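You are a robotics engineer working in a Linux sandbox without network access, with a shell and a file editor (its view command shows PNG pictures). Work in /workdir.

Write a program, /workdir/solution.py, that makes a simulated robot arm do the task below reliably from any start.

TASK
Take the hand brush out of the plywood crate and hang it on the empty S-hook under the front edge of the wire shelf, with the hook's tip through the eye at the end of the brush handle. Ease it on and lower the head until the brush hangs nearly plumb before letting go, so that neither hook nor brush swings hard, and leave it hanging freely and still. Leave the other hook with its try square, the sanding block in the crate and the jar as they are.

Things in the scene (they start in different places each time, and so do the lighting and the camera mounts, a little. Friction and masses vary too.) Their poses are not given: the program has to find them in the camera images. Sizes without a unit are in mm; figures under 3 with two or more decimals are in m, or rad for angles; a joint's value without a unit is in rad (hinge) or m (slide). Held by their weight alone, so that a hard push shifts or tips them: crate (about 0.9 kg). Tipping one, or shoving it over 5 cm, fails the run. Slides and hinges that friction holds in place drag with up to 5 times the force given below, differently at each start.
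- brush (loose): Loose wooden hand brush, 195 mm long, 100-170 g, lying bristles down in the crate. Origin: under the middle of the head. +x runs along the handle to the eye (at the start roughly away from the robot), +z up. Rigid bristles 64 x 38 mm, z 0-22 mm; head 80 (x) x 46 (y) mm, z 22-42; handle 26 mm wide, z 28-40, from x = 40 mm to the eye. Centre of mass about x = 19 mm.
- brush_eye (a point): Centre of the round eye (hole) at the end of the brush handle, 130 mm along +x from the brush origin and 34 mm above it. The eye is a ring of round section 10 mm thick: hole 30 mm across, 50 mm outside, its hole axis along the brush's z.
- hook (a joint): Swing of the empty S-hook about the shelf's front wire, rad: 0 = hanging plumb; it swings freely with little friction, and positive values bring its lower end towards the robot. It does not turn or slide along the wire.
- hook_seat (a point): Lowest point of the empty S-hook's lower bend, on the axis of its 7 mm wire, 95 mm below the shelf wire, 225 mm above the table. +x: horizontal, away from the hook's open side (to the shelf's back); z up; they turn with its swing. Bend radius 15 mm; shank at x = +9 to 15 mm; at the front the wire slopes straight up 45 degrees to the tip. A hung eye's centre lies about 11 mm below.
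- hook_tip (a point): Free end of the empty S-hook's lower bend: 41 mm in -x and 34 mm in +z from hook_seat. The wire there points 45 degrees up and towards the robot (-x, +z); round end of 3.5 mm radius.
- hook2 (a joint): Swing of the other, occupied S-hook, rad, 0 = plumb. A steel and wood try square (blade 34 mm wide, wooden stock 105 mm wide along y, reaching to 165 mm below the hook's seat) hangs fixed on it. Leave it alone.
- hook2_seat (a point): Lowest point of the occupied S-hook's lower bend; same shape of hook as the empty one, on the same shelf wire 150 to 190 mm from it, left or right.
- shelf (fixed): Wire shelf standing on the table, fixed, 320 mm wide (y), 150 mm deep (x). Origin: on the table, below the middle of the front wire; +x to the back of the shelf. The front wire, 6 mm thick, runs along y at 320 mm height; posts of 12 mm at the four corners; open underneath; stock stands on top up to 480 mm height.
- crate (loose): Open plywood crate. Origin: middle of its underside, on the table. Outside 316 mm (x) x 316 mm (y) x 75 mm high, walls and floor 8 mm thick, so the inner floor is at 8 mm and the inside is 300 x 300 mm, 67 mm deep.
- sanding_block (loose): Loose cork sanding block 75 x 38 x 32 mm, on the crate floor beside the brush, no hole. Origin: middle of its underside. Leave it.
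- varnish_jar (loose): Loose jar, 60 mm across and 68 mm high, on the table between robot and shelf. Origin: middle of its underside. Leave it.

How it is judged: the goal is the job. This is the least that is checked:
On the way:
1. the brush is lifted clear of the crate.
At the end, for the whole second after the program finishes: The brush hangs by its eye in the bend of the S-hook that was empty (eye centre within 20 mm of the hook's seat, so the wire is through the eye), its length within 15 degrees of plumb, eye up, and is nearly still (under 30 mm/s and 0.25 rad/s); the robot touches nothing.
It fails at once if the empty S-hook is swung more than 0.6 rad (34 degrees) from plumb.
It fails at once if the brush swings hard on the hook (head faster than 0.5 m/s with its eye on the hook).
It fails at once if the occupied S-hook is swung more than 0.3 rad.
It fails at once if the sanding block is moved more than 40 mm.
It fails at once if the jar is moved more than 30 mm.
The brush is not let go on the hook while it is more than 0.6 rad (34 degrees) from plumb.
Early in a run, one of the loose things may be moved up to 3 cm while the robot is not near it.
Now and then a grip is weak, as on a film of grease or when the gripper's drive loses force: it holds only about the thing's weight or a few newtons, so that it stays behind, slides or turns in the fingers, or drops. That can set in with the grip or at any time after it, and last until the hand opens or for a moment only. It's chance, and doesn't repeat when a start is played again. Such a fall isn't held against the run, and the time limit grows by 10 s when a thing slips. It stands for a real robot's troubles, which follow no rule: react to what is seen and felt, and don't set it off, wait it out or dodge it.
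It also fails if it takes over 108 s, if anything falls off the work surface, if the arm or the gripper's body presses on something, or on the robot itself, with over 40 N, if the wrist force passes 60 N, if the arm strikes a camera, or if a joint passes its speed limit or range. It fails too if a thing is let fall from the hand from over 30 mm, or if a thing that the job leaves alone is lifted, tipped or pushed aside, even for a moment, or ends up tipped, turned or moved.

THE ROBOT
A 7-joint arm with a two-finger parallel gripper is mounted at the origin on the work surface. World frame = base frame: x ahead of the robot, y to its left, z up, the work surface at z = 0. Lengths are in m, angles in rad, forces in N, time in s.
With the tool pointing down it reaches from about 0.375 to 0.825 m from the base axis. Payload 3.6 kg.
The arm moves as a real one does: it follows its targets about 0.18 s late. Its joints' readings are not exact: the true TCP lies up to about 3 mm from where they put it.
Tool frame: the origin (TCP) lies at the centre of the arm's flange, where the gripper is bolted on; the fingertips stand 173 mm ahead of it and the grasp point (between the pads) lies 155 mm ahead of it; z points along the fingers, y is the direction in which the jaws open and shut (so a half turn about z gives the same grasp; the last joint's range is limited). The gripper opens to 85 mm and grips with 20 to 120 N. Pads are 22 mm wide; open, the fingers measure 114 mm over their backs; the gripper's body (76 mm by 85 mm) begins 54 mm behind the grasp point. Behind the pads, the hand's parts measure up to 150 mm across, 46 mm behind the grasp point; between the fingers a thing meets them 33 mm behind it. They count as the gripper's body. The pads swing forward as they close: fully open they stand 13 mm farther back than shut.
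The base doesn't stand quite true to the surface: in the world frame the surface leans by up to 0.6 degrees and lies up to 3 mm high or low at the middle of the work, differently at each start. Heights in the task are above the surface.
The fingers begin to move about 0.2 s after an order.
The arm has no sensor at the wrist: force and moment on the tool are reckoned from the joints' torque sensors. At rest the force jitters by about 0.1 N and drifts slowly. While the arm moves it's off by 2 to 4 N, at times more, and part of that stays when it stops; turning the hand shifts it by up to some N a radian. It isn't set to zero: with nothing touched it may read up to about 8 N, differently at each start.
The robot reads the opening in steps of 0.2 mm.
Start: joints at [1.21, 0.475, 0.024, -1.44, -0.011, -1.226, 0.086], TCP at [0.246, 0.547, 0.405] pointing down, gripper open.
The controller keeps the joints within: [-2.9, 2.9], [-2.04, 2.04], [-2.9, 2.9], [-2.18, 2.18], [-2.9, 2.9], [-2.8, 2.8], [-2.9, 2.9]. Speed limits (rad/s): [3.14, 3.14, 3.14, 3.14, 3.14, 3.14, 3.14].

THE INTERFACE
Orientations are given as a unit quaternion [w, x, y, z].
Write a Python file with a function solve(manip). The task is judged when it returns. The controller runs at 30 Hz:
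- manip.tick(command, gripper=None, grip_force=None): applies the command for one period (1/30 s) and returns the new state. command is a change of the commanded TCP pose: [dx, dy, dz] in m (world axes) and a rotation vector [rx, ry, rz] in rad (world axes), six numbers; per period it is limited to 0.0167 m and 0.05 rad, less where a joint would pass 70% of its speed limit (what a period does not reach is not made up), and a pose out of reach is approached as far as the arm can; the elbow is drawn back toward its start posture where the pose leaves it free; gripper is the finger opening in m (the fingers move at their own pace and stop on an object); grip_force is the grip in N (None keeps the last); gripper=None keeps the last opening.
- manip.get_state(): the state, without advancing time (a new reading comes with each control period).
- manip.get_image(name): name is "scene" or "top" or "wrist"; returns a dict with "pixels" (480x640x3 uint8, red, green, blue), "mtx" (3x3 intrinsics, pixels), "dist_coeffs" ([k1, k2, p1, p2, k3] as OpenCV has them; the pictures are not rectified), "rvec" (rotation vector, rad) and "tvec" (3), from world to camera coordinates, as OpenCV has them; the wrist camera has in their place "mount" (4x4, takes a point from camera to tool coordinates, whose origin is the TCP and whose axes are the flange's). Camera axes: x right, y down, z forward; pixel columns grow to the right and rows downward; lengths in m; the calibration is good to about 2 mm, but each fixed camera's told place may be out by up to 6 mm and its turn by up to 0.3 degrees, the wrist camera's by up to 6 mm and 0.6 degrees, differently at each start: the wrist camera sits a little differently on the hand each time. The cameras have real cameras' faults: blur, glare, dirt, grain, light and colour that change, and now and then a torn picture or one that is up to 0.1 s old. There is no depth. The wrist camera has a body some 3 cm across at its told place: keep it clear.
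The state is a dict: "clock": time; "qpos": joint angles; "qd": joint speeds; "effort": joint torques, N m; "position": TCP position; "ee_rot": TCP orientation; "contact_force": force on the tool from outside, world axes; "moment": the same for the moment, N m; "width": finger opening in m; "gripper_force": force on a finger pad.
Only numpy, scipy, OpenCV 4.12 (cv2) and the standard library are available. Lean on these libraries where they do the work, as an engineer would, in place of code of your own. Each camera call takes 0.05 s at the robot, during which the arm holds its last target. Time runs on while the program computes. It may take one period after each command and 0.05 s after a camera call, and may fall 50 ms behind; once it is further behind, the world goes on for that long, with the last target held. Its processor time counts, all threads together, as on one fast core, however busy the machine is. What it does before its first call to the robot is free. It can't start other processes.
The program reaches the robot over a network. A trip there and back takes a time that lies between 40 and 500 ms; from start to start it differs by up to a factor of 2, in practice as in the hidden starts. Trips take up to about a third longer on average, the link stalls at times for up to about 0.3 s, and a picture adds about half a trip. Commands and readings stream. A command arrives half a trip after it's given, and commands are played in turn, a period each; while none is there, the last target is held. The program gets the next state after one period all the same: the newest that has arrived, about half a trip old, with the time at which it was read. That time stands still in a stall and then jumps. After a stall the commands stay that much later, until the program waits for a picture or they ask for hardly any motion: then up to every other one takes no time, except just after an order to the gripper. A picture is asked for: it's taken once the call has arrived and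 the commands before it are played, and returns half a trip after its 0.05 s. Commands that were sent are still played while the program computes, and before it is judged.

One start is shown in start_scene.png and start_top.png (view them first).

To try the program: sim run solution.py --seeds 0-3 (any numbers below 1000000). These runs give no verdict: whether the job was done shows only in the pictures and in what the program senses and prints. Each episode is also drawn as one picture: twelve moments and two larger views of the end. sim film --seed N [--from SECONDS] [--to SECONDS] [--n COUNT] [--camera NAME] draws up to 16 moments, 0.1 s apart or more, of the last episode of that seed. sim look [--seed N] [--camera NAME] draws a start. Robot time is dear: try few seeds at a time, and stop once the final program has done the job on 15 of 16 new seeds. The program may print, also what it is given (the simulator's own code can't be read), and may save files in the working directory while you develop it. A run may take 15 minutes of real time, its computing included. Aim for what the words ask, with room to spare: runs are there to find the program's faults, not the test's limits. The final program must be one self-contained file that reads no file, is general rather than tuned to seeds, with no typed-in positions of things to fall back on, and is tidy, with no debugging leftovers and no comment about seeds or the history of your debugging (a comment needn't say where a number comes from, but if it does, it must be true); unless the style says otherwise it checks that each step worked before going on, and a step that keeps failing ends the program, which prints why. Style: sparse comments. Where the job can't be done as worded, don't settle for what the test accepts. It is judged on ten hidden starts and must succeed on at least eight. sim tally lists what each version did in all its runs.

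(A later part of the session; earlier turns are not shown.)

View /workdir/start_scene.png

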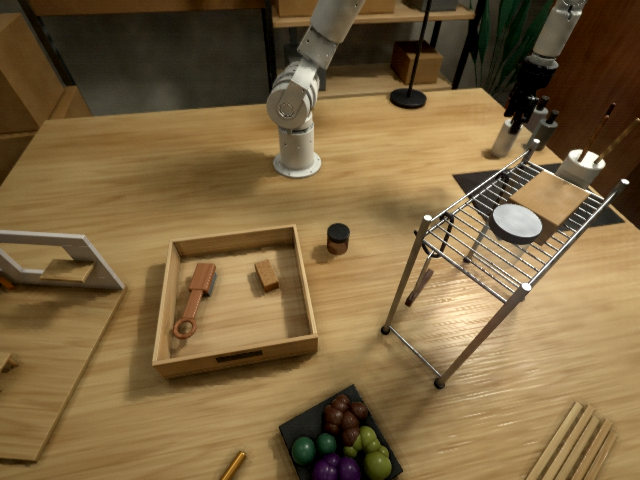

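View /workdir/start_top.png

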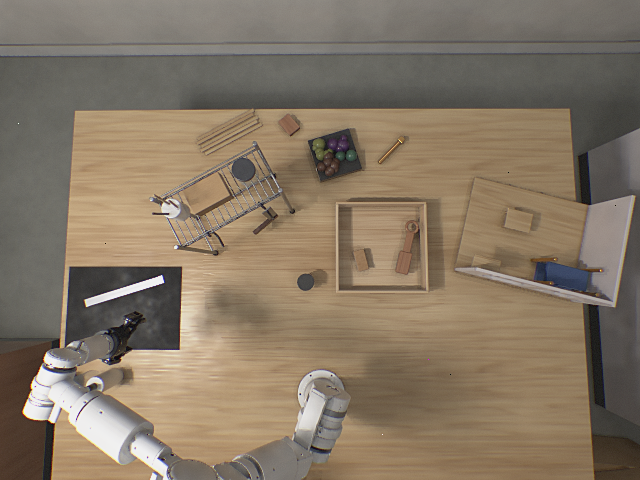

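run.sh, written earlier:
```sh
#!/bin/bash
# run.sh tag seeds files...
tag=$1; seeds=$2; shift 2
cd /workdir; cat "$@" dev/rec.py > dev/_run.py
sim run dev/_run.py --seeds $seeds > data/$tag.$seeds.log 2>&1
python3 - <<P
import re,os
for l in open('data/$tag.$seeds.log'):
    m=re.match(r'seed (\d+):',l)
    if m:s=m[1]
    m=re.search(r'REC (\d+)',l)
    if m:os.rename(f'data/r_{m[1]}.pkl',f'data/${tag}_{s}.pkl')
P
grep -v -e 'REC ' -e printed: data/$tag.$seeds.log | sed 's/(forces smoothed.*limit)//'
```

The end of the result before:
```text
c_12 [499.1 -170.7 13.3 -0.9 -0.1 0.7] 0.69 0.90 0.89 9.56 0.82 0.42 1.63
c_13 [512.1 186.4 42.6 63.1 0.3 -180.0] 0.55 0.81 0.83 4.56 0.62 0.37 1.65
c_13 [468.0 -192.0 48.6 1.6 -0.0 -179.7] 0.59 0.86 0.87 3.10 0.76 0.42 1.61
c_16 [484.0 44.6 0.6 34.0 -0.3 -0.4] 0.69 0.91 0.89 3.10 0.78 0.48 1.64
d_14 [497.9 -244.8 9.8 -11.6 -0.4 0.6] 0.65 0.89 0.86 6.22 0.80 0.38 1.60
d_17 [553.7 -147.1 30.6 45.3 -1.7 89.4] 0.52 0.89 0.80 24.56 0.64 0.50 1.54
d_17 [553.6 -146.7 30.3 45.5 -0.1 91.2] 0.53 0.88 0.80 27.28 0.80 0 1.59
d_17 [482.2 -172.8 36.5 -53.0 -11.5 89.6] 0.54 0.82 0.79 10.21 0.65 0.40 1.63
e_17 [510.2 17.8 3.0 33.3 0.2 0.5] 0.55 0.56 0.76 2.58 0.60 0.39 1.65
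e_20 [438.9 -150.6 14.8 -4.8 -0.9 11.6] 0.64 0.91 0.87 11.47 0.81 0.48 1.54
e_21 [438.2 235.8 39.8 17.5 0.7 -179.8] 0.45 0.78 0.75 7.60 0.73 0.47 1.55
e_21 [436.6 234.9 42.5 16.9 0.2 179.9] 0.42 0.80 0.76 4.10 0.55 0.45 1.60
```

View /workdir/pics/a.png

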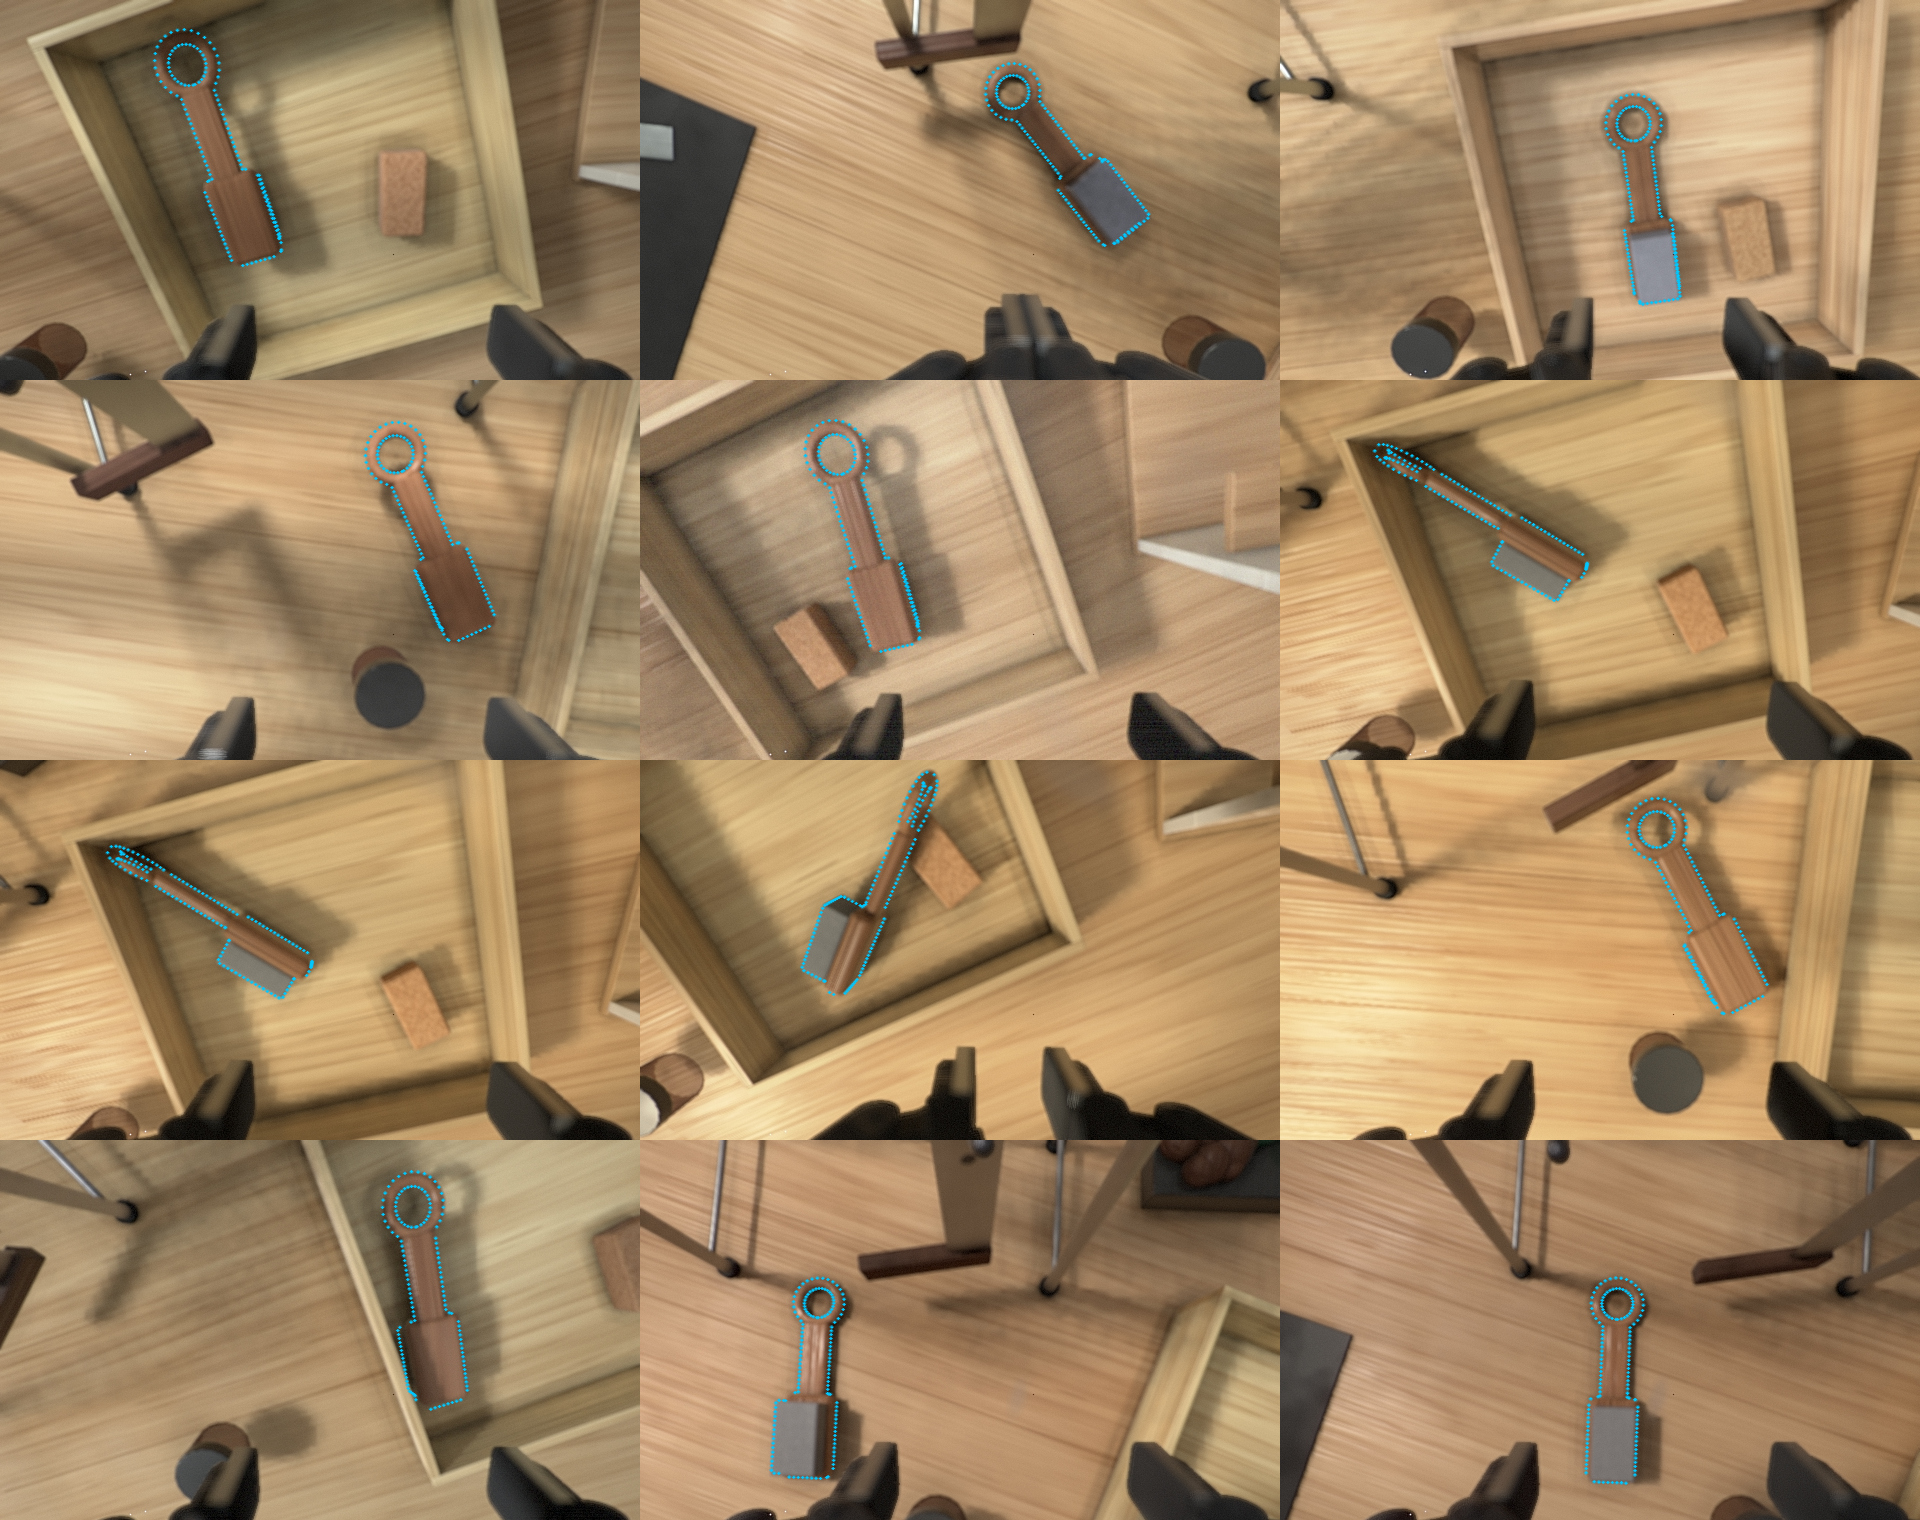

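```bash
cd /workdir/dev; python3 - <<'E'
from ed import ed
ed('p3_job.py','''        return brush if quality > .42 and max(colour_match(v, brush) for v in (first, second)) > .38 else None, second''','''        quality += .5 * max(colour_match(view, brush) for view in (first, second))
        return brush if quality > .69 else None, second''')
ed('side.py','lie(0,-84,.052)','lie(0,-74,.044)')
E
cat > build.sh <<'E'
cd /workdir/dev; cat p1_vision.py p2_arm.py p3_job.py log.py > full.py; cat p1_vision.py p2_arm.py p3_job.py | grep -v '^ *log(' > ../solution.py
E
sh build.sh; awk 'length>120{print FILENAME": "FNR}' ../solution.py; sed -n '/^# -* the job/,$p' ../solution.py
./run.sh f 21 dev/full.py dev/side.py | grep -v -e ^....end -e ^....table -e ^....block -e ^1.run
```

```text
../solution.py: 148
# ---------------------------------------------------------------- the job

class Job:
    def __init__(self, manip):
        self.arm, self.world = Arm(manip), World()
        self.near = None  # where the brush was last known to be
        self.fallen = False
        self.held = self.held_square = None

    def say(self, text):
        print(f"{self.arm.state['clock']:5.1f} s: {text}")

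    def time_left(self):
        # Past the plain limit, the run can only be going on in the time added for a slip.
        clock = self.arm.state["clock"]
        return DEADLINE + 10 * (clock > DEADLINE + 2) - clock

    def travel(self, goal, *then):
        arm = self.arm
        balls = hand_balls(arm.state["width"], self.held if arm.holding else None)
        arm.move(*self.world.route(joints_at(arm.target), arm.target, goal, balls), *then)

    def survey_table(self):
        arm, world = self.arm, self.world
        views = [arm.look("scene"), arm.look("top")]
        world.shelf, shelf_score = find_shelf(views)
        world.crate, crate_score = find_crate(views)
        world.jar, jar_score = find_jar(views, around(.65 * world.shelf[:2, 3], .17))
        brush, brush_score = spot_brush(views, UPRIGHT, around(world.crate[:2, 3], .15))
        mount, pads_score = calibrate_mount(arm.look("wrist"))
        for name, seen in (("shelf", shelf_score > .12), ("crate", crate_score > .45), ("jar", jar_score > .4),
                           ("brush", brush_score > .3), ("finger pads", pads_score > .35)):
            if not seen:
                raise Retry(f"cannot make out the {name}")
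        arm.mount, self.near = mount, apply(brush, MIDDLE)
        world.update()

    def survey_hooks(self):
        arm, world = self.arm, self.world
        self.travel(world.shelf_view(0))
        first = arm.look_at_rest()
        hooks = spot_hooks(first, world.shelf)
        evidence = [square_evidence(first, hook) for hook in hooks]
        if np.ptp(evidence) < .25:
            raise Retry("cannot tell which hook is empty")
        empty, other = (hooks[k] for k in np.argsort(evidence))
        arm.move(world.shelf_view(1.8 * (inv(world.shelf) @ empty)[1, 3]))
        empty, quality = fit_pose(HOOK, [first, arm.look_at_rest()], empty, (.005, .005, .005, .01, .02, .1))
        if quality < .5:
            raise Retry("cannot make out the empty hook")
        world.hook, world.other_hook = pose(empty[:3, 3]) @ yawed(heading(empty)), other
        world.update()

    def find_upright_brush(self):
        self.travel(self.world.view_of(self.near, .36))
        view = self.arm.look_at_rest()
        guess, _ = spot_brush([view], UPRIGHT, around(self.near, .07))
        brush, quality = fit_pose(BRUSH, [view], guess, (.004, .004, .003, .01, .01, .05), MIDDLE)
        if quality < .5 or colour_match(view, brush) < max(.25, colour_match(view, brush @ FLIP)):
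            return None, view
        if self.held is None:
            self.world.crate_floor = brush[2, 3]
        return brush, view

    def find_fallen_brush(self):
        arm, world = self.arm, self.world
        self.travel(world.view_of(self.near, .40))
        first = arm.look_at_rest()
        guesses = guess_brush([first], LIES[:8], around(self.near, .18))[:4]
        self.near = apply(guesses[0], MIDDLE)
        self.travel(world.view_of(self.near, .38, -.08 if first.tool[1, 3] > self.near[1] else .08))
        second = arm.look_at_rest()
        guesses += guess_brush([second], LIES, around(self.near, .09))[:10]
        brush, quality = fit_fallen([first, second], guesses)
        quality += .5 * max(colour_match(view, brush) for view in (first, second))
        return brush if quality > .69 else None, second

    def update_loose_things(self, brush, view):
        world, scene = self.world, self.arm.look("scene")
        crate, score = find_crate([scene], around(world.crate[:2, 3], .07))
        if score > .45:
            world.crate = crate
        jar, jar_score = find_jar([scene], around(world.jar[:2, 3], .045))
        if jar_score > .62:
            world.jar = jar
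        if norm(world.crate[:2, 3] - view.tool[:2, 3]) < .2 and view.tool[2, 3] > .37:
            crate, quality = fit_pose(RIM, [view], world.crate, (.005, .005, .002, .005, .005, .015), last_row=380)
            if quality > .35:
                world.crate = shift(*crate[:2, 3]) @ yawed(heading(crate))
            block, quality = find_block(view, world.crate, brush)
            if quality > .35 and (world.block is None or norm(block[:2, 3] - world.block[:2, 3]) < .06):
                world.block = block
        world.update()

    def locate(self):
        brush = None
        if not self.fallen:
            brush, view = self.find_upright_brush()
        if brush is None:
            brush, view = self.find_fallen_brush()
        self.fallen = brush is None
        if brush is None:
            views = [self.arm.look("scene"), self.arm.look("top")]
            area = np.clip(around((self.world.shelf + self.world.crate)[:2, 3] / 2, .42), *WORKSPACE)
            self.near = apply(guess_brush(views, LIES[:8], area)[0], MIDDLE)
            raise Retry("cannot make out the brush")
        self.update_loose_things(brush, view)
        self.near = apply(brush, MIDDLE)
        return brush

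    def track(self, view, fresh=False):
        """Measures the brush in the hand. Returns how far its eye has moved there, or None if it is not made out."""
        fit = fit_held(view, self.held_square)
        if not fresh and fit_held(view, self.held, .05)[1] > max(fit[1] - .06, .44):
            return 0.
        if fit[1] < .45:
            starts = [slipped((0, 0, 0, 0, -angle * DEG, 0)) @ self.held_square @ shift(slide)
                      for angle in (*range(-18, 36, 6), *range(36, 170, 10)) for slide in (0, -.012, .012)]
            fits = sorted((fit_held(view, held) for held in starts), key=lambda f: -f[1])
            other = most_likely(fits[:5], [view])
            if other[1] > max(fit[1] + .08, .42) and colour_match(view, other[0]) > .2:
                fit = other
        before = apply(self.held, EYE)
        if fit[1] < .36:
            return None
        self.held, self.held_square = inv(view.tool) @ fit[0], fit[2]
        return norm(apply(self.held, EYE) - before)

    def take(self, brush, held, width, approach):
        """Closes on the brush and lifts it a little; if it does not come along, lets go and backs away."""
        arm, opening = self.arm, width + SPARE_OPENING
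        arm.grip(opening)
        self.travel(approach, blend(approach, brush @ inv(held), .5))
        brush, quality = fit_pose(BRUSH, [arm.look_at_rest()], brush, (.003, .003, .003, .005, .005, .015), MIDDLE)
        in_sight = held[0, 0] > 0 and width > .02
        if quality < .35 and in_sight:
            raise Retry("the brush is not where it was seen")
        tool = brush @ inv(held)
        tight = self.world.room(arm.state["qpos"], [tool], hand_balls(opening))[0].min() < .008 or width == RING_GRIP
        arm.move(tool, speed=.015 if tight else .06)
        arm.wait(.2)
        for _ in range(3):
            self.held = self.held_square = held
            arm.close()
            if abs(arm.state["width"] - width + .0015) > .004:
                break
            if arm.firm():
                arm.move(shift(z=.013) @ tool, speed=.06, ease=.4)
                arm.wait(.4)
                change = self.track(arm.look("wrist"), fresh=True) if in_sight else 0
                if arm.state["width"] < width - .0055:
                    break
                if arm.firm() and change is not None and change < .007:
                    arm.holding = True
                    return
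                arm.move(tool, speed=.04, ease=.4)
            self.say("the grip is weak; gripping again")
            arm.open(width + .01)
        arm.open(opening)
        arm.move(approach, speed=.15)
        raise Retry("the grip on the brush did not hold")

    def put_down(self):
        """Lays the brush down. If it hangs too steeply for that, its eye lands first and it swings flat."""
        arm, world = self.arm, self.world
        for angle, tolerance in [(a, 1.2) for a in (0, 25, 50, 75)] + [(a, np.inf) for a in (0, 40, -40, 80, -80)]:
            flat = slipped((0, 0, 0, 0, angle * DEG, 0)) @ self.held
            tool = world.resting_place(flat, arm.state["width"], tolerance)
            if tool is not None:
                break
        else:
            raise Failure("there is no way to lay the brush down as it sits in the hand")
        floor, eye = world.floor(tool @ GRASP_POINT), tool @ flat @ pose(EYE)
        self.travel(grounded(tool @ self.held, .1) @ inv(self.held) if arm.firm() else shift(z=.23) @ tool)
        self.track(arm.look_at_rest())
        pads, path = apply(inv(self.held), (0, 0, .162)), []
        for s in np.linspace(0, 1, 8):
            brush = blend(tool @ self.held, eye, s)
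            brush[:3, 3] = eye[:3, 3]
            brush = grounded(brush @ pose(-EYE), floor + .003)
            path.append(pose(apply(brush, pads) - apply(tool @ self.held, pads)) @ tool)
        above = shift(z=max(arm.target[2, 3] - path[0][2, 3], .02)) @ path[0]
        if not arm.move(above, shift(z=.012) @ path[0], speed=.08, watch_grip=True):
            raise Retry("the grip gave way")
        arm.grip(0, 20 if norm(delta(path[0], path[-1])) > .02 else GRIP_FORCE)
        arm.move(*path, speed=.05, ease=.3)
        arm.wait(.2)
        self.near, self.fallen = apply(brush, MIDDLE), brush[2, 2] < 0
        arm.let_go(.3)
        away = path[-1] @ shift(z=-.075)
        arm.move(away, shift(z=.05) @ away, speed=.15, ease=.3)

    def move_to_clear_place(self, brush):
        world, reachable = self.world, []
        for margin, (held, width) in product((.006, .002), plain_grasps(brush)):
            tool, hand = brush @ inv(held), hand_balls(width + SPARE_OPENING)
            alike = sum(other[1] == width for other in reachable)
            if alike < 2 and world.can_reach(tool @ shift(z=-.11), tool, hand, margin):
                reachable.append((held, width, tool @ shift(z=-.11)))
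        for tolerance, (held, width, approach) in product((1.2, np.inf), reachable):
            if world.resting_place(held, width, tolerance) is not None:
                self.say("moving the brush to where it can be gripped for hanging")
                self.take(brush, held, width, approach)
                return self.put_down()
        self.fallen = True
        raise Retry("the brush lies where the hand cannot get at it")

    def pick(self):
        world = self.world
        for _ in range(3):
            brush = self.locate()
            held = world.grasp_for_hanging(bristles_up=brush[2, 2] < 0)
            tool, width = brush @ inv(held), BRISTLE_GRIP if inverted(held) else HEAD_GRIP
            approach, hand = shift(z=.1) @ tool, hand_balls(width + SPARE_OPENING)
            if abs(brush[2, 1]) < .5 and world.can_reach(approach, tool, hand, .001):
                way = world.carrying(tool, held, world.hanging_path(held)[0][0])
                clearance, spare = world.room(joints_at(way[0]), way[1:-1], hand_balls(width, held))
                if clearance.min() > .003 and spare.min() > -.02:
                    return self.take(brush, held, width, approach)
            self.move_to_clear_place(brush)
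        raise Retry("the brush still cannot be gripped for hanging")

    def carry(self):
        arm, world = self.arm, self.world
        path, fits = world.hanging_path(self.held)
        if not fits:
            raise Retry("the hook cannot be reached with this grip")
        if not arm.move(*world.carrying(arm.target, self.held, path[0]), watch_grip=True):
            raise Retry("the grip gave way")
        for _ in range(3):
            change = self.track(arm.look_at_rest())
            path, fits = world.hanging_path(self.held, -.02)
            if not fits:
                break
            if change is not None and change < .005:
                return path
        raise Retry("the brush has turned in the hand")

    def crown(self):
        return apply(inv(self.world.hook) @ self.arm.pose() @ self.held, CROWN)

    def seat(self):
        """Lowers the brush until the hook is felt, or seen, to carry it."""
        arm, forces, expected = self.arm, [], self.held
        while apply(inv(self.world.hook) @ arm.target @ expected, CROWN)[2] > -.002:
            arm.step(shift(z=-.0026 * DT) @ arm.target)
            forces.append(arm.state["contact_force"][2])
            free = np.median(forces[-60:])
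            if len(forces) > 8 and np.mean(forces[-3:]) - free > 2.3:
                felt = []
                for k in range(45):
                    arm.step(shift(z=.0006 * (k < 6)) @ arm.target)
                    felt.append(arm.state["contact_force"][2] - free)
                if np.percentile(felt, 80) > 3.2:
                    return True
        self.track(arm.look_at_rest())
        return norm(self.crown()[:2]) < .02 and .003 < self.crown()[2] < .015

    def thread(self, path):
        arm, world, k = self.arm, self.world, 0
        for _ in range(4):
            arrived = arm.move(*path[k:], speed=.04, turn=.3, watch_grip=True)
            self.track(arm.look_at_rest())
            fresh, _ = world.hanging_path(self.held, -.02)
            offsets = [delta(T @ self.held @ pose(CROWN), arm.target @ self.held @ pose(CROWN)) for T in fresh]
            k = np.argmin([norm(d[:3]) for d in offsets])
            if norm(offsets[k][:3]) > .035 or norm(offsets[k][3:]) > 25 * DEG:
                break
            path = fresh
            if arrived and k >= 3:
                arm.move(shift(z=max(offsets[-1][2], 0)) @ path[-1], speed=.02, turn=.2, ease=.3)
                if self.seat():
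                    return arm.let_go(1)
                break
        k = np.argmin([norm(delta(T, arm.target)) for T in path])
        arm.move(*path[k::-1], speed=.04, turn=.3)
        raise Retry("the eye is not on the hook")

    def withdraw(self):
        """Backs away from the hanging brush. Returns whether there is time to look at it."""
        def hand(x, z, dip):
            return hook @ shift(x, 0, z) @ raised((90 - dip) * DEG) @ DOWN @ inv(GRASP_POINT)

        arm = self.arm
        hook = pose(self.world.hook[:3, 3]) @ yawed(heading(arm.target))
        if (inv(hook) @ arm.target @ GRASP_POINT)[0, 3] > -.095 and self.time_left() > 2:
            arm.move(hand(-.095, -.135, 71), speed=.07, turn=.35)
        if self.time_left() < 5:
            return False
        arm.move(hand(-.15, -.07, 79), hand(-.13, .03, 70), self.world.shelf_view(0), speed=.2)
        return True

    def confirm(self):
        """Checks that the brush hangs on the hook, and waits until it is still."""
        arm, hook = self.arm, self.world.hook
        brush, seen, misses = on_hook(hook, 0, SEATED, PLUMB, self.held), [], 0
        arm.settle()
        while True:
            view = arm.look("wrist")
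            fit, quality = fit_pose(BRUSH, [view], brush, (.002, .003, .004, .15, .05, .05), CROWN)
            if quality > .42 and norm(apply(fit, EYE) - hook[:3, 3]) < .025 and fit[2, 0] > np.cos(15 * DEG):
                seen.append(apply(fit, [(0, .023, .034), (0, -.023, .034), EYE]))
            else:
                misses += 1
            if misses > 2 + len(seen):
                self.near, self.fallen = apply(hook, (-.05, 0, 0)), True
                raise Retry("the brush is not hanging on the hook")
            if len(seen) >= 4 and np.ptp(view.project(seen[-4:]), axis=0).max() < 2:
                return self.say("the brush hangs still on the hook")
            if seen and self.time_left() < 1.5:
                return self.say("the brush hangs on the hook; no time is left to see it come to rest")
            arm.wait(.15 * (len(seen) % 3))

    def hang(self):
        arm = self.arm
        if arm.holding:
            view = arm.look_at_rest()
            self.track(view)
            self.update_loose_things(view.tool @ self.held, view)
            self.put_down()
        self.pick()
        path = self.carry()
        try:
            self.thread(path)
        except Retry as problem:
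            if arm.holding:
                raise
            self.say(problem)
        if self.withdraw():
            self.confirm()
        else:
            self.say("no time is left to check that the brush hangs still")

    def attempt(self, step, tries):
        for _ in range(tries):
            try:
                return step()
            except Retry as problem:
                self.say(problem)
                reason = problem
                if isinstance(problem, Dropped):
                    self.near, self.fallen = apply(problem.tool @ self.held, MIDDLE), True
                    self.arm.grip(.085)
        raise Failure(f"after {tries} tries, {reason}")


def solve(manip):
    job = Job(manip)
    try:
        job.attempt(job.survey_table, 4)
        job.attempt(job.survey_hooks, 3)
        job.attempt(job.hang, 6)
    except Failure as reason:
        job.say(f"giving up: {reason}")
seed 21: ran (82.37 s, 3.41 s of it while the program computed)
  peaks : {'wrist_N': 22.07, 'joint_speed': 0.45}
    hook [-2.6 92.2 225.8 12.5 1.5 -0.2] 0.84 1.70 0.26
    upright [460.2 -284.9 9.0 -4.7 0.3 0.0] 0.79 0.91
    things [-45.9 -75.4 9.0 -1.7 0.3 0.0] 0.68 [394.5 91.3 0.0 0.0 0.0 0.0] 0.79
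     21.1 s: set up
    fallen [402.4 232.1 -0.3 18.3 0.3 -0.3] 0.75 0.86
    things [-131.7 436.7 -0.3 21.3 0.3 -0.3] 0.68 [394.5 91.3 0.0 0.0 0.0 0.0] 0.78
    direct -32.63
     29.5 s: moving the brush to where it can be gripped for hanging
    near [402.4 232.7 -0.9 18.2 0.4 -0.3] 0.69
    track 36.46 [20.3 0.5 38.9 -0.1 0.1 0.6] 0.65 44.50 81.65 -1.95
    track 41.58 [20.2 -0.2 37.6 0.4 -1.5 1.1] 0.77 44.50 81.59 -1.74
    lay 0 [582.7 -239.7 46.0 -3.0 0.0 0.0] [452.0 -232.2 13.8 -3.5 1.6 -0.5]
    upright [452.9 -231.4 8.5 -3.4 0.3 -0.0] 0.79 0.92
    things [-56.1 -22.5 8.5 -0.4 0.3 -0.0] 0.68 [394.5 91.3 0.0 0.0 0.0 0.0] 0.80
    direct 26.57
    near [449.5 -230.4 9.4 -3.7 0.4 -0.0] 0.75
    track 56.02 [-10.8 -0.2 40.6 0.2 41.1 -0.1] 0.68 44.50 81.35 -1.41
    same 61.22 0.66 -2.06
    same 66.27 0.67 -2.11
    seat 120 [0.9 -0.4 8.2] [3.5 6.0 8.1 7.9 8.1 7.1 7.2 7.1 6.7]
     80.8 s: the brush hangs still on the hook
seed 21 drawn, picture: /workdir/pics/film_42_21.png
```

```bash
cd /workdir/dev; python3 - <<'E'
from ed import ed
s=open('p3_job.py').read()
def rep(a,b,new):
    global s
    i=s.index(a);j=s.index(b,i);s=s[:i]+new+s[j:]
rep('    def seat(self','    def thread','''    def seat(self):
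        """Lowers the brush until the hook is felt, or seen, to carry it."""
        arm, forces = self.arm, []
        while apply(inv(self.world.hook) @ arm.target @ self.held, CROWN)[2] > -.004 and len(forces) < 350:
            arm.step(shift(z=-.0028 * DT) @ arm.target)
            forces.append(arm.state["contact_force"][2])
            free = np.median(forces[-60:])
            if len(forces) > 8 and min(forces[-2:]) - free > 2.2:
                felt = []
                for k in range(40):
                    arm.step(shift(z=.0006 * (k < 6)) @ arm.target)
                    felt.append(arm.state["contact_force"][2] - free)
                log("seat", len(forces), self.crown() * 1e3, np.array(felt[::5]))
                if np.percentile(felt, 80) > 3.2:
                    return True
        self.track(arm.look_at_rest())
        return norm(self.crown()[:2]) < .02 and .002 < self.crown()[2] < .015

''')
open('p3_job.py','w').write(s)
ed('p3_job.py','''            path = fresh
''','''            path[:] = fresh
''','''        k = np.argmin([norm(delta(T, arm.target)) for T in path])
        arm.move(*path[k::-1], speed=.04, turn=.3)
''','','''    def thread(self, path):
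''','''    def thread(self, path):
        """Eases the eye onto the hook and lets go; `path` is kept up to date if the brush shifts in the hand."""
''',
'''            if arm.holding:
                raise
''','''            if arm.holding:
                k = np.argmin([norm(delta(T, arm.target)) for T in path])
                arm.move(*path[k::-1], speed=.04, turn=.3)
                raise
''','                    self.arm.grip(.085)\n','','if quality > .42 and norm','if quality > .36 and norm',
'path, fits = world.hanging_path(self.held)\n','path, fits = world.hanging_path(self.held, -.01)\n',
'''        empty, quality = fit_pose(HOOK, [first, arm.look_at_rest()], empty, (.005, .005, .005, .01, .02, .1))
''','''        views = [first, arm.look_at_rest()]
        arm.mount = np.median([arm.mount] + [calibrate_mount(view)[0] for view in views], 0)
        for view in views:
            view.T = inv(view.tool @ arm.mount)
        empty, quality = fit_pose(HOOK, views, empty, (.005, .005, .005, .01, .02, .1))
''','''        if quality < .5:
            raise Retry("cannot make out the empty''','''        if quality < .5 or abs(empty[2, 3] - SEAT_HEIGHT) > .013:
            raise Retry("cannot make out the empty''')
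ed('p1_vision.py','''SQUARES = [Shape([box((.001, -.017, -.14), (.003, .017, .002), .0005), box((-.007, y, -.165), (.007, y + .105, -.14), .001)])
           for y in (-.017, -.088)]''','''SQUARES = [Shape([box((.001, -.017, -.14), (.003, .017, .002), .0005),
                  box((-.007, y, -.165), (.007, y + .105, -.14), .001)]) for y in (-.017, -.088)]''')
E
sh build.sh; cat > t12.py <<'E'
from v import *
import glob
for x,y in ((.565,.178),(.59,.18),(.63,.26)):
  for yaw in (11,21,32):
    o=[]
    for hy in (-.106,-.068,.068,.106):
        w=World();w.shelf=shift(x,y)@yawed(yaw*DEG);w.crate=shift(.53,-.22);w.jar=w.shelf@shift(-.17,-.07);w.hook=w.shelf@shift(0,hy,.225)@yawed(.2);w.other_hook=w.shelf@shift(0,hy-np.sign(hy)*.15,.225)@yawed(.2);w.update()
        h=w.grasp_for_hanging(False);p,ok=w.hanging_path(h,-.01);e=inv(w.hook)@p[-1]@h
        c,s=w.room(joints_at(p[0]),p[1:],hand_balls(.06),at_hook=True)
        way=w.carrying(w.crate@shift(-.05,.07,.008)@inv(h),h,p[0]);c2,s2=w.room(joints_at(way[0]),way[1:],hand_balls(.046,h),at_hook=True);c4=w.room(joints_at(way[0]),way[1:-1],hand_balls(.046,h))[0]
        hand=lambda x,z,dip:w.hook@shift(x,0,z)@raised((90-dip)*DEG)@DOWN@inv(GRASP_POINT)
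        c3,s3=w.room(joints_at(p[0]),p[1:]+[hand(-.095,-.135,71),hand(-.15,-.07,79),hand(-.13,.03,70),w.shelf_view(0)],hand_balls(.06),at_hook=True)
        o.append('%d a%.0f tw%.0f p%.0f c%.0f/%.0f/%.0f/%.0f s%.2f/%.2f/%.2f'%(ok,np.arcsin(-h[2,0])/DEG,-np.arcsin(e[0,1])/DEG,np.arcsin(e[2,0])/DEG,c.min()*1e3,c2.min()*1e3,c4.min()*1e3,c3.min()*1e3,s.min(),s2.min(),s3.min()))
    print(x,yaw,' | '.join(o))
n=0
for f in sorted(glob.glob('../data/[a-f]_*.pkl')):
    d=rec(f[8:-4]);M=np.array([calibrate_mount(v)[0][:3,3]*1e3 for v in views(d)[2:5]]);n+=1
    if np.ptp(M,axis=0).max()>1:print(f,M.round(1).tolist())
print(n)
E
python3 t12.py
```

```text
0.565 11 1 a52 tw-9 p81 c18/22/59/18 s0.00/0.06/-0.01 | 1 a52 tw-9 p81 c30/22/59/25 s-0.00/0.05/-0.03 | 1 a52 tw0 p87 c1/21/58/1 s0.02/0.07/0.02 | 1 a48 tw0 p87 c2/21/58/2 s0.02/0.05/0.02
0.565 21 1 a52 tw0 p87 c1/21/58/1 s0.05/0.17/0.05 | 1 a52 tw0 p87 c19/21/58/19 s0.01/0.13/0.01 | 1 a52 tw-9 p84 c10/22/59/10 s-0.00/0.04/-0.03 | 1 a52 tw-5 p84 c7/21/59/7 s0.00/0.05/-0.01
0.565 32 1 a52 tw0 p87 c1/21/58/1 s0.17/0.27/0.14 | 1 a42 tw0 p87 c24/21/58/24 s0.04/0.18/0.04 | 0 a52 tw-9 p81 c14/22/59/14 s-0.02/0.03/-0.02 | 0 a52 tw-9 p81 c14/22/59/14 s-0.04/0.01/-0.05
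0.59 11 1 a52 tw0 p87 c1/21/58/1 s0.02/0.15/0.02 | 1 a52 tw0 p87 c19/21/58/19 s0.02/0.13/0.02 | 1 a48 tw0 p87 c2/21/58/2 s0.04/0.09/0.04 | 1 a42 tw0 p87 c7/21/58/7 s0.02/0.05/0.02
0.59 21 1 a52 tw0 p87 c1/21/58/1 s0.11/0.23/0.11 | 1 a48 tw0 p87 c21/21/58/21 s0.02/0.17/0.02 | 1 a52 tw0 p87 c1/21/58/1 s0.02/0.12/0.02 | 1 a52 tw0 p87 c1/21/58/1 s0.04/0.12/0.04
0.59 32 1 a52 tw0 p87 c1/21/58/1 s0.23/0.34/0.20 | 1 a42 tw0 p87 c24/21/58/24 s0.10/0.24/0.10 | 1 a52 tw0 p87 c1/21/58/1 s0.01/0.13/0.01 | 1 a52 tw-5 p84 c7/21/59/7 s-0.00/0.08/-0.00
0.63 11 1 a52 tw0 p87 c1/21/58/1 s0.17/0.26/0.17 | 1 a42 tw0 p87 c24/21/58/24 s0.06/0.17/0.06 | 1 a42 tw0 p87 c7/21/58/7 s0.19/0.21/0.19 | 1 a42 tw0 p87 c7/21/58/7 s0.23/0.25/0.23
0.63 21 1 a52 tw0 p87 c1/21/58/1 s0.23/0.34/0.23 | 1 a42 tw0 p87 c24/21/58/24 s0.08/0.24/0.08 | 1 a42 tw0 p87 c7/21/58/7 s0.10/0.20/0.10 | 1 a42 tw0 p87 c7/21/58/7 s0.14/0.20/0.14
0.63 32 1 a52 tw0 p87 c1/21/58/1 s0.34/0.43/0.31 | 1 a42 tw0 p87 c24/21/58/24 s0.18/0.33/0.18 | 1 a42 tw0 p87 c7/21/58/7 s0.05/0.21/0.05 | 1 a42 tw0 p87 c7/21/58/7 s0.04/0.19/0.04
26
```

```bash
cd /workdir/dev; python3 - <<'E'
from ed import ed
s=open('p3_job.py').read()
i=s.index('    def hanging_path');j=s.index('    def carrying')
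s=s[:i]+'''    def try_threading(self, held, twist, short=0):
        """The threading path, twisted and ending short of plumb by so many degrees, and its room to spare."""
        path = threading(self.hook @ yawed(twist * DEG), PLUMB - short * DEG, held)
        goals = path[1:] + [shift(z=-.008) @ path[-1]]
        clearance, spare = self.room(joints_at(path[0]), goals, hand_balls(.06), at_hook=True)
        camera = KDTree(apply(self.hook, HOOK_LINE)).query([apply(T, CAMERA) for T in goals])[0]
        return path, min(clearance.min() - .008, 3 * (camera.min() - .027), (spare.min() - .015) / 5)

    def hanging_path(self, held):
        """The best threading path for this grasp, and whether it fits at all."""
        options = []
        for short, twist in product((0, 3, 7), (0, -4, -8, 4, -12)):
            path, slack = self.try_threading(held, twist, short)
            if slack > 0:
                log("path", twist, short, slack * 1e3)
                return path, True
            options.append((slack - .0005 * short, path, slack > -.008))
        log("no roomy path")
        return max(options, key=lambda option: option[0])[1:]

    def grasp_for_hanging(self, bristles_up):
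        for twist, tilt in product((0, -4, -8), (52, 56) if bristles_up else (42, 45, 48, 50)):
            held = hanging_grasp(tilt * DEG, bristles_up)
            if self.try_threading(held, twist)[1] > .002:
                return held
        return hanging_grasp((56 if bristles_up else 52) * DEG, bristles_up)

'''+s[j:]
s=s.replace('self.held, -.02)','self.held)').replace('self.held, -.01)','self.held)')
open('p3_job.py','w').write(s)
E
sh build.sh; sed -i 's/hanging_path(h,-.01)/hanging_path(h)/; /^n=0/,$d; s/hand=lambda x,z,dip:w.hook@/hand=lambda x,z,dip:pose(w.hook[:3,3])@yawed(heading(p[-1]))@/' t12.py; python3 t12.py
./run.sh g 30-35 dev/full.py | grep -v -e ^....things -e ^....block -e drawn
```

```text
path 4 7 0.64
no roomy path
path -8 7 2.52
path -8 0 2.14
0.565 11 1 a52 tw4 p81 c9/20/58/9 s0.03/0.11/0.03 | 1 a52 tw4 p81 c25/20/58/25 s0.01/0.08/0.01 | 1 a52 tw-8 p81 c13/22/59/13 s0.05/0.07/0.05 | 1 a45 tw-8 p87 c10/22/59/10 s0.03/0.02/0.03
path -4 3 0.67
path 4 0 1.67
no roomy path
path -8 7 1.08
0.565 21 1 a52 tw-4 p84 c9/21/59/9 s0.05/0.15/0.05 | 1 a52 tw4 p87 c13/20/58/13 s0.03/0.15/0.03 | 1 a52 tw-12 p81 c17/22/59/17 s0.01/0.04/0.01 | 1 a52 tw-8 p81 c13/22/59/13 s0.02/0.05/0.02
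path -4 3 0.67
path 0 0 3.93
no roomy path
no roomy path
0.565 32 1 a52 tw-4 p84 c9/21/59/9 s0.16/0.25/0.14 | 1 a42 tw0 p87 c24/21/58/24 s0.04/0.18/0.04 | 1 a52 tw0 p81 c7/21/58/7 s0.00/0.06/0.00 | 0 a52 tw0 p81 c7/21/58/7 s-0.02/0.04/-0.02
path -4 3 0.69
path -4 0 0.13
path -8 0 2.18
path -8 0 2.11
0.59 11 1 a52 tw-4 p84 c9/21/59/9 s0.04/0.14/0.04 | 1 a52 tw-4 p87 c24/21/59/24 s0.02/0.12/0.02 | 1 a45 tw-8 p87 c12/22/59/12 s0.05/0.06/0.05 | 1 a42 tw-8 p87 c10/22/59/10 s0.06/0.05/0.06
path -4 3 0.67
path 0 0 5.72
path -8 7 2.52
path -8 7 2.52
0.59 21 1 a52 tw-4 p84 c9/21/59/9 s0.12/0.21/0.12 | 1 a50 tw0 p87 c20/21/58/20 s0.05/0.18/0.05 | 1 a52 tw-8 p81 c13/22/59/13 s0.07/0.11/0.07 | 1 a52 tw-8 p81 c13/22/59/13 s0.08/0.11/0.08
path -4 3 0.67
path 0 0 15.67
path -8 7 2.52
path -8 7 1.07
0.59 32 1 a52 tw-4 p84 c9/21/59/9 s0.22/0.31/0.19 | 1 a42 tw0 p87 c24/21/58/24 s0.10/0.24/0.10 | 1 a52 tw-8 p81 c13/22/59/13 s0.04/0.10/0.04 | 1 a52 tw-8 p81 c13/22/59/13 s0.02/0.07/0.02
path -4 3 0.70
path 0 0 7.88
path -8 0 3.52
path -8 0 2.12
0.63 11 1 a52 tw-4 p84 c9/21/59/9 s0.19/0.25/0.19 | 1 a42 tw0 p87 c24/21/58/24 s0.06/0.17/0.06 | 1 a42 tw-8 p87 c13/22/59/13 s0.22/0.22/0.22 | 1 a42 tw-8 p87 c10/22/59/10 s0.27/0.26/0.27
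path -4 3 0.69
path 0 0 11.72
path -8 0 3.52
path -8 0 2.12
0.63 21 1 a52 tw-4 p84 c9/21/59/9 s0.24/0.32/0.24 | 1 a42 tw0 p87 c24/21/58/24 s0.08/0.24/0.08 | 1 a42 tw-8 p87 c13/22/59/13 s0.15/0.19/0.15 | 1 a42 tw-8 p87 c10/22/59/10 s0.18/0.20/0.18
path -4 3 0.68
path 0 0 16.38
path -8 0 3.52
path -8 0 2.12
0.63 32 1 a52 tw-4 p84 c9/21/59/9 s0.33/0.42/0.31 | 1 a42 tw0 p87 c24/21/58/24 s0.18/0.33/0.18 | 1 a42 tw-8 p87 c13/22/59/13 s0.06/0.18/0.06 | 1 a42 tw-8 p87 c10/22/59/10 s0.07/0.16/0.07
seed 30: ran (67.17 s, 1.53 s of it while the program computed)
  peaks : {'wrist_N': 19.55, 'joint_speed': 0.39}
    table 0.23 0.67 0.76 0.78 0.69 [582.0 206.0 0.0 25.0 0.0 0.0] [385.3 101.9 0.0 0.0 0.0 0.0]
    hook [-1.5 95.7 223.1 11.5 0.3 -0.0] 0.84 1.29 0.28
    upright [475.1 -323.0 7.4 -10.2 -0.1 0.2] 0.80 0.91
    direct -3.73
     14.8 s: moving the brush to where it can be gripped for hanging
    near [472.6 -323.8 7.8 -10.4 -0.2 0.1] 0.72
    track 22.62 [21.0 0.2 42.9 -0.2 1.2 1.5] 0.69 44.32 83.29 -1.66
    same 25.31 0.76 -1.69
    lay 0 [593.2 -261.4 44.4 1.4 0.0 0.0] [463.3 -264.6 10.4 1.4 0.0 0.0]
    upright [465.0 -259.1 5.8 2.3 0.1 0.1] 0.79 0.92
    direct 15.44
    path 0 0 0.19
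    near [464.0 -259.7 7.6 1.5 -0.2 0.2] 0.60
    track 41.66 [-31.4 0.1 41.6 -0.6 52.4 -1.1] 0.53 44.50 81.31 -1.31
    path 0 0 1.79
    same 47.56 0.59 -2.05
    path 0 0 1.79
    same 52.67 0.58 -2.14
    path 0 0 1.79
    seat 56 [1.0 -0.6 11.8] [2.8 6.4 8.0 8.2 8.1 11.1 9.0 7.9]
    end 62.59 [0.0 0.9 -2.1 -0.1 -1.4 -3.3] 0.68 0.70
    end 63.55 [-0.1 0.4 -2.0 0.0 -1.3 -2.8] 0.68 0.70
    end 64.68 [-0.5 0.6 -2.2 -0.1 -1.2 -3.5] 0.66 0.71
    end 65.53 [0.3 0.2 -1.7 -0.1 -1.3 -3.2] 0.63 0.69
     65.5 s: the brush hangs still on the hook
seed 31: ran (94.82 s, 1.48 s of it while the program computed)
  peaks : {'wrist_N': 25.57, 'joint_speed': 0.34}
    table 0.17 0.64 0.78 0.48 0.68 [610.0 174.0 0.0 22.0 0.0 0.0] [424.5 75.1 0.0 0.0 0.0 0.0]
    hook [2.3 -88.8 229.3 10.2 0.3 0.1] 0.69 0.21 1.78
    upright [453.2 -175.7 6.4 11.1 0.2 -0.1] 0.69 0.72
    direct 7.92
    path 0 0 5.10
    near [456.5 -174.8 7.6 11.0 0.2 -0.1] 0.64
    track 22.12 [-13.9 -0.1 40.3 -0.0 40.6 -0.4] 0.54 44.32 81.38 -1.50
    path 0 0 0.36
    track 26.48 [-18.5 -0.1 39.4 0.2 40.0 -0.7] 0.55 44.32 81.59 -1.96
    path 4 0 2.81
    same 32.02 0.57 -2.11
    path 4 0 2.81
    seat 198 [-1.0 -2.6 0.2] [2.3 2.1 3.2 3.8 3.5 1.0 -0.3 -0.2]
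    same 43.26 0.54 -2.11
     47.7 s: the eye is not on the hook
    same 48.88 0.53 -1.94
    same 53.90 0.48 -1.41
    lay 0 [585.2 -227.2 43.4 -3.0 0.0 0.0] [455.4 -220.4 9.4 -3.0 0.0 0.0]
    upright [443.7 -220.9 4.6 -2.3 0.1 -0.1] 0.70 0.73
    direct 21.22
    path 0 0 5.10
    near [441.6 -220.4 5.0 -2.5 0.1 -0.1] 0.63
    track 68.93 [-10.8 -0.5 39.9 0.8 41.4 0.2] 0.65 44.50 81.39 -1.45
    path 0 0 3.48
    same 73.45 0.68 -1.96
    path 0 0 3.48
    same 78.53 0.70 -2.12
    path 0 0 3.48
    seat 118 [-0.3 -1.3 7.3] [3.9 7.5 9.6 8.4 7.4 3.3 0.0 0.1]
    end 90.89 [-0.1 -1.0 -0.7 -0.4 -0.8 0.8] 0.62 0.63
    end 91.66 [-0.2 -1.1 -0.6 -0.5 -0.8 0.4] 0.62 0.64
    end 92.60 [0.0 -1.0 -0.6 -0.5 -0.8 0.6] 0.62 0.64
    end 93.22 [-0.1 -1.1 -0.7 -0.5 -0.8 0.5] 0.62 0.63
     93.2 s: the brush hangs still on the hook
seed 32: ran (51.2 s, 1.03 s of it while the program computed)
  peaks : {'wrist_N': 9.22, 'joint_speed': 0.29}
    table 0.24 0.65 0.75 0.62 0.70 [570.0 222.0 0.0 19.0 0.0 0.0] [413.5 46.3 0.0 0.0 0.0 0.0]
    hook [0.6 86.9 228.7 10.3 0.9 0.9] 0.81 1.26 0.26
    upright [477.8 -176.3 9.0 2.5 0.1 -0.1] 0.80 0.93
    direct 11.37
    path 0 0 4.59
    near [476.1 -177.1 9.5 2.0 0.1 -0.0] 0.56
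    track 20.33 [-27.4 -0.4 43.3 1.3 46.0 0.1] 0.56 44.14 83.84 -1.36
     21.1 s: the grip is weak; gripping again
    track 24.32 [-25.5 -1.1 42.6 1.9 49.4 0.6] 0.58 44.32 81.33 -1.36
    path 0 0 3.85
    same 29.99 0.64 -2.07
    path 0 0 3.85
    same 34.99 0.61 -2.13
    path 0 0 3.85
    seat 109 [1.8 -0.3 9.0] [3.0 6.0 7.5 7.9 8.1 9.7 9.8 10.1]
    end 47.17 [-1.3 4.6 -2.9 1.2 -0.5 -0.3] 0.66 0.79
    end 47.98 [-1.2 3.9 -2.9 1.2 -0.5 -0.4] 0.66 0.79
    end 48.94 [-1.1 4.0 -3.0 1.2 -0.5 -0.4] 0.67 0.79
    end 49.65 [-1.8 4.0 -2.7 1.2 -0.4 -0.4] 0.66 0.79
     49.6 s: the brush hangs still on the hook
seed 33: ran (44.11 s, 0.89 s of it while the program computed)
  peaks : {'wrist_N': 8.24, 'joint_speed': 0.38}
    table 0.30 0.70 0.83 0.81 0.68 [594.0 214.0 0.0 18.0 0.0 0.0] [396.1 47.1 0.0 0.0 0.0 0.0]
    hook [-0.7 -81.6 225.2 10.6 1.4 0.8] 0.76 0.24 1.11
    upright [445.8 -205.2 8.5 -0.2 0.3 -0.0] 0.84 0.93
    direct 6.57
    path 0 0 5.94
    near [445.6 -206.5 8.9 -0.5 0.4 -0.0] 0.74
    track 19.31 [-27.0 -0.9 42.3 1.5 49.5 0.2] 0.69 44.32 81.35 -1.42
    path 0 0 3.34
    same 24.03 0.69 -2.00
    path 0 0 3.34
    same 28.97 0.67 -2.13
    path 0 0 3.34
    seat 99 [1.0 -0.3 7.6] [3.7 6.9 8.8 7.6 7.7 6.9 6.4 6.6]
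    end 40.23 [-2.8 1.3 -1.9 0.5 0.3 -1.5] 0.66 0.78
    end 40.99 [-1.8 1.0 -2.3 0.5 0.2 -1.4] 0.67 0.79
    end 41.92 [-1.9 1.0 -2.5 0.6 0.2 -1.2] 0.66 0.79
    end 42.56 [-1.8 1.1 -2.4 0.6 0.2 -1.3] 0.67 0.79
     42.6 s: the brush hangs still on the hook
seed 34: ran (45.74 s, 1.01 s of it while the program computed)
  peaks : {'wrist_N': 13.32, 'joint_speed': 0.35}
    table 0.25 0.66 0.81 0.71 0.69 [570.0 238.0 0.0 25.0 0.0 0.0] [413.5 26.7 0.0 0.0 0.0 0.0]
    hook [-1.3 91.7 224.3 11.6 1.0 0.1] 0.82 1.31 0.32
    upright [439.6 -142.4 5.5 -9.1 0.4 0.1] 0.80 0.90
    direct 11.12
    path -4 0 1.95
    near [439.5 -141.3 6.4 -9.2 0.5 0.1] 0.65
    track 19.81 [-26.3 -0.0 42.7 -0.8 49.5 -1.7] 0.54 44.32 81.24 -1.47
    path -4 0 1.68
    same 24.88 0.67 -2.09
    path -4 0 1.68
    track 29.83 [-26.4 -0.7 43.0 0.5 49.8 -0.4] 0.72 44.32 81.48 -2.14
    path -4 0 1.86
    seat 116 [1.7 -0.2 8.3] [3.1 6.8 8.8 8.8 8.0 9.6 10.3 9.8]
    end 41.87 [-2.2 1.6 -2.2 -0.2 -0.2 -3.0] 0.65 0.70
    end 42.63 [-2.2 1.6 -1.9 -0.2 -0.2 -3.2] 0.64 0.70
    end 43.56 [-2.0 1.6 -1.7 -0.2 -0.2 -3.1] 0.64 0.71
    end 44.18 [-2.0 1.7 -2.0 -0.2 -0.2 -3.3] 0.64 0.70
     44.2 s: the brush hangs still on the hook
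seed 35: ran (49.99 s, 1.89 s of it while the program computed)
  peaks : {'wrist_N': 7.9, 'joint_speed': 0.36}
    table 0.25 0.68 0.81 0.77 0.72 [586.0 206.0 0.0 30.0 0.0 0.0] [390.9 104.9 0.0 0.0 0.0 0.0]
    hook [-1.5 76.2 229.0 12.1 0.6 0.7] 0.76 1.87 0.23
    upright [449.6 -350.1 6.6 1.6 0.1 0.2] 0.64 0.84
    direct 9.16
    path -12 0 0.12
    near [446.9 -349.2 7.1 0.8 0.2 0.2] 0.45
    wide 0.43 0.43 0.65
    track 21.62 [-31.6 0.3 42.1 -1.1 51.5 -2.4] 0.43 44.32 81.27 -1.22
    path -12 0 0.60
    same 28.31 0.57 -2.08
    path -12 0 0.60
    same 33.39 0.58 -2.14
    path -12 0 0.60
    seat 100 [1.3 -1.0 8.7] [3.2 5.6 7.2 7.5 7.2 8.5 8.7 8.6]
    end 44.98 [-2.3 1.8 -0.6 -0.6 -0.3 -12.7] 0.68 0.75
    end 45.87 [-1.6 1.8 -2.0 -0.3 -0.3 -12.3] 0.69 0.76
    end 46.92 [-1.3 1.7 -1.9 -0.4 -0.5 -12.4] 0.68 0.75
    end 47.63 [-1.4 1.7 -1.8 -0.4 -0.4 -12.2] 0.67 0.75
    end 48.48 [-1.5 1.8 -1.9 -0.3 -0.4 -12.4] 0.69 0.76
     48.5 s: the brush hangs still on the hook
6 run
```

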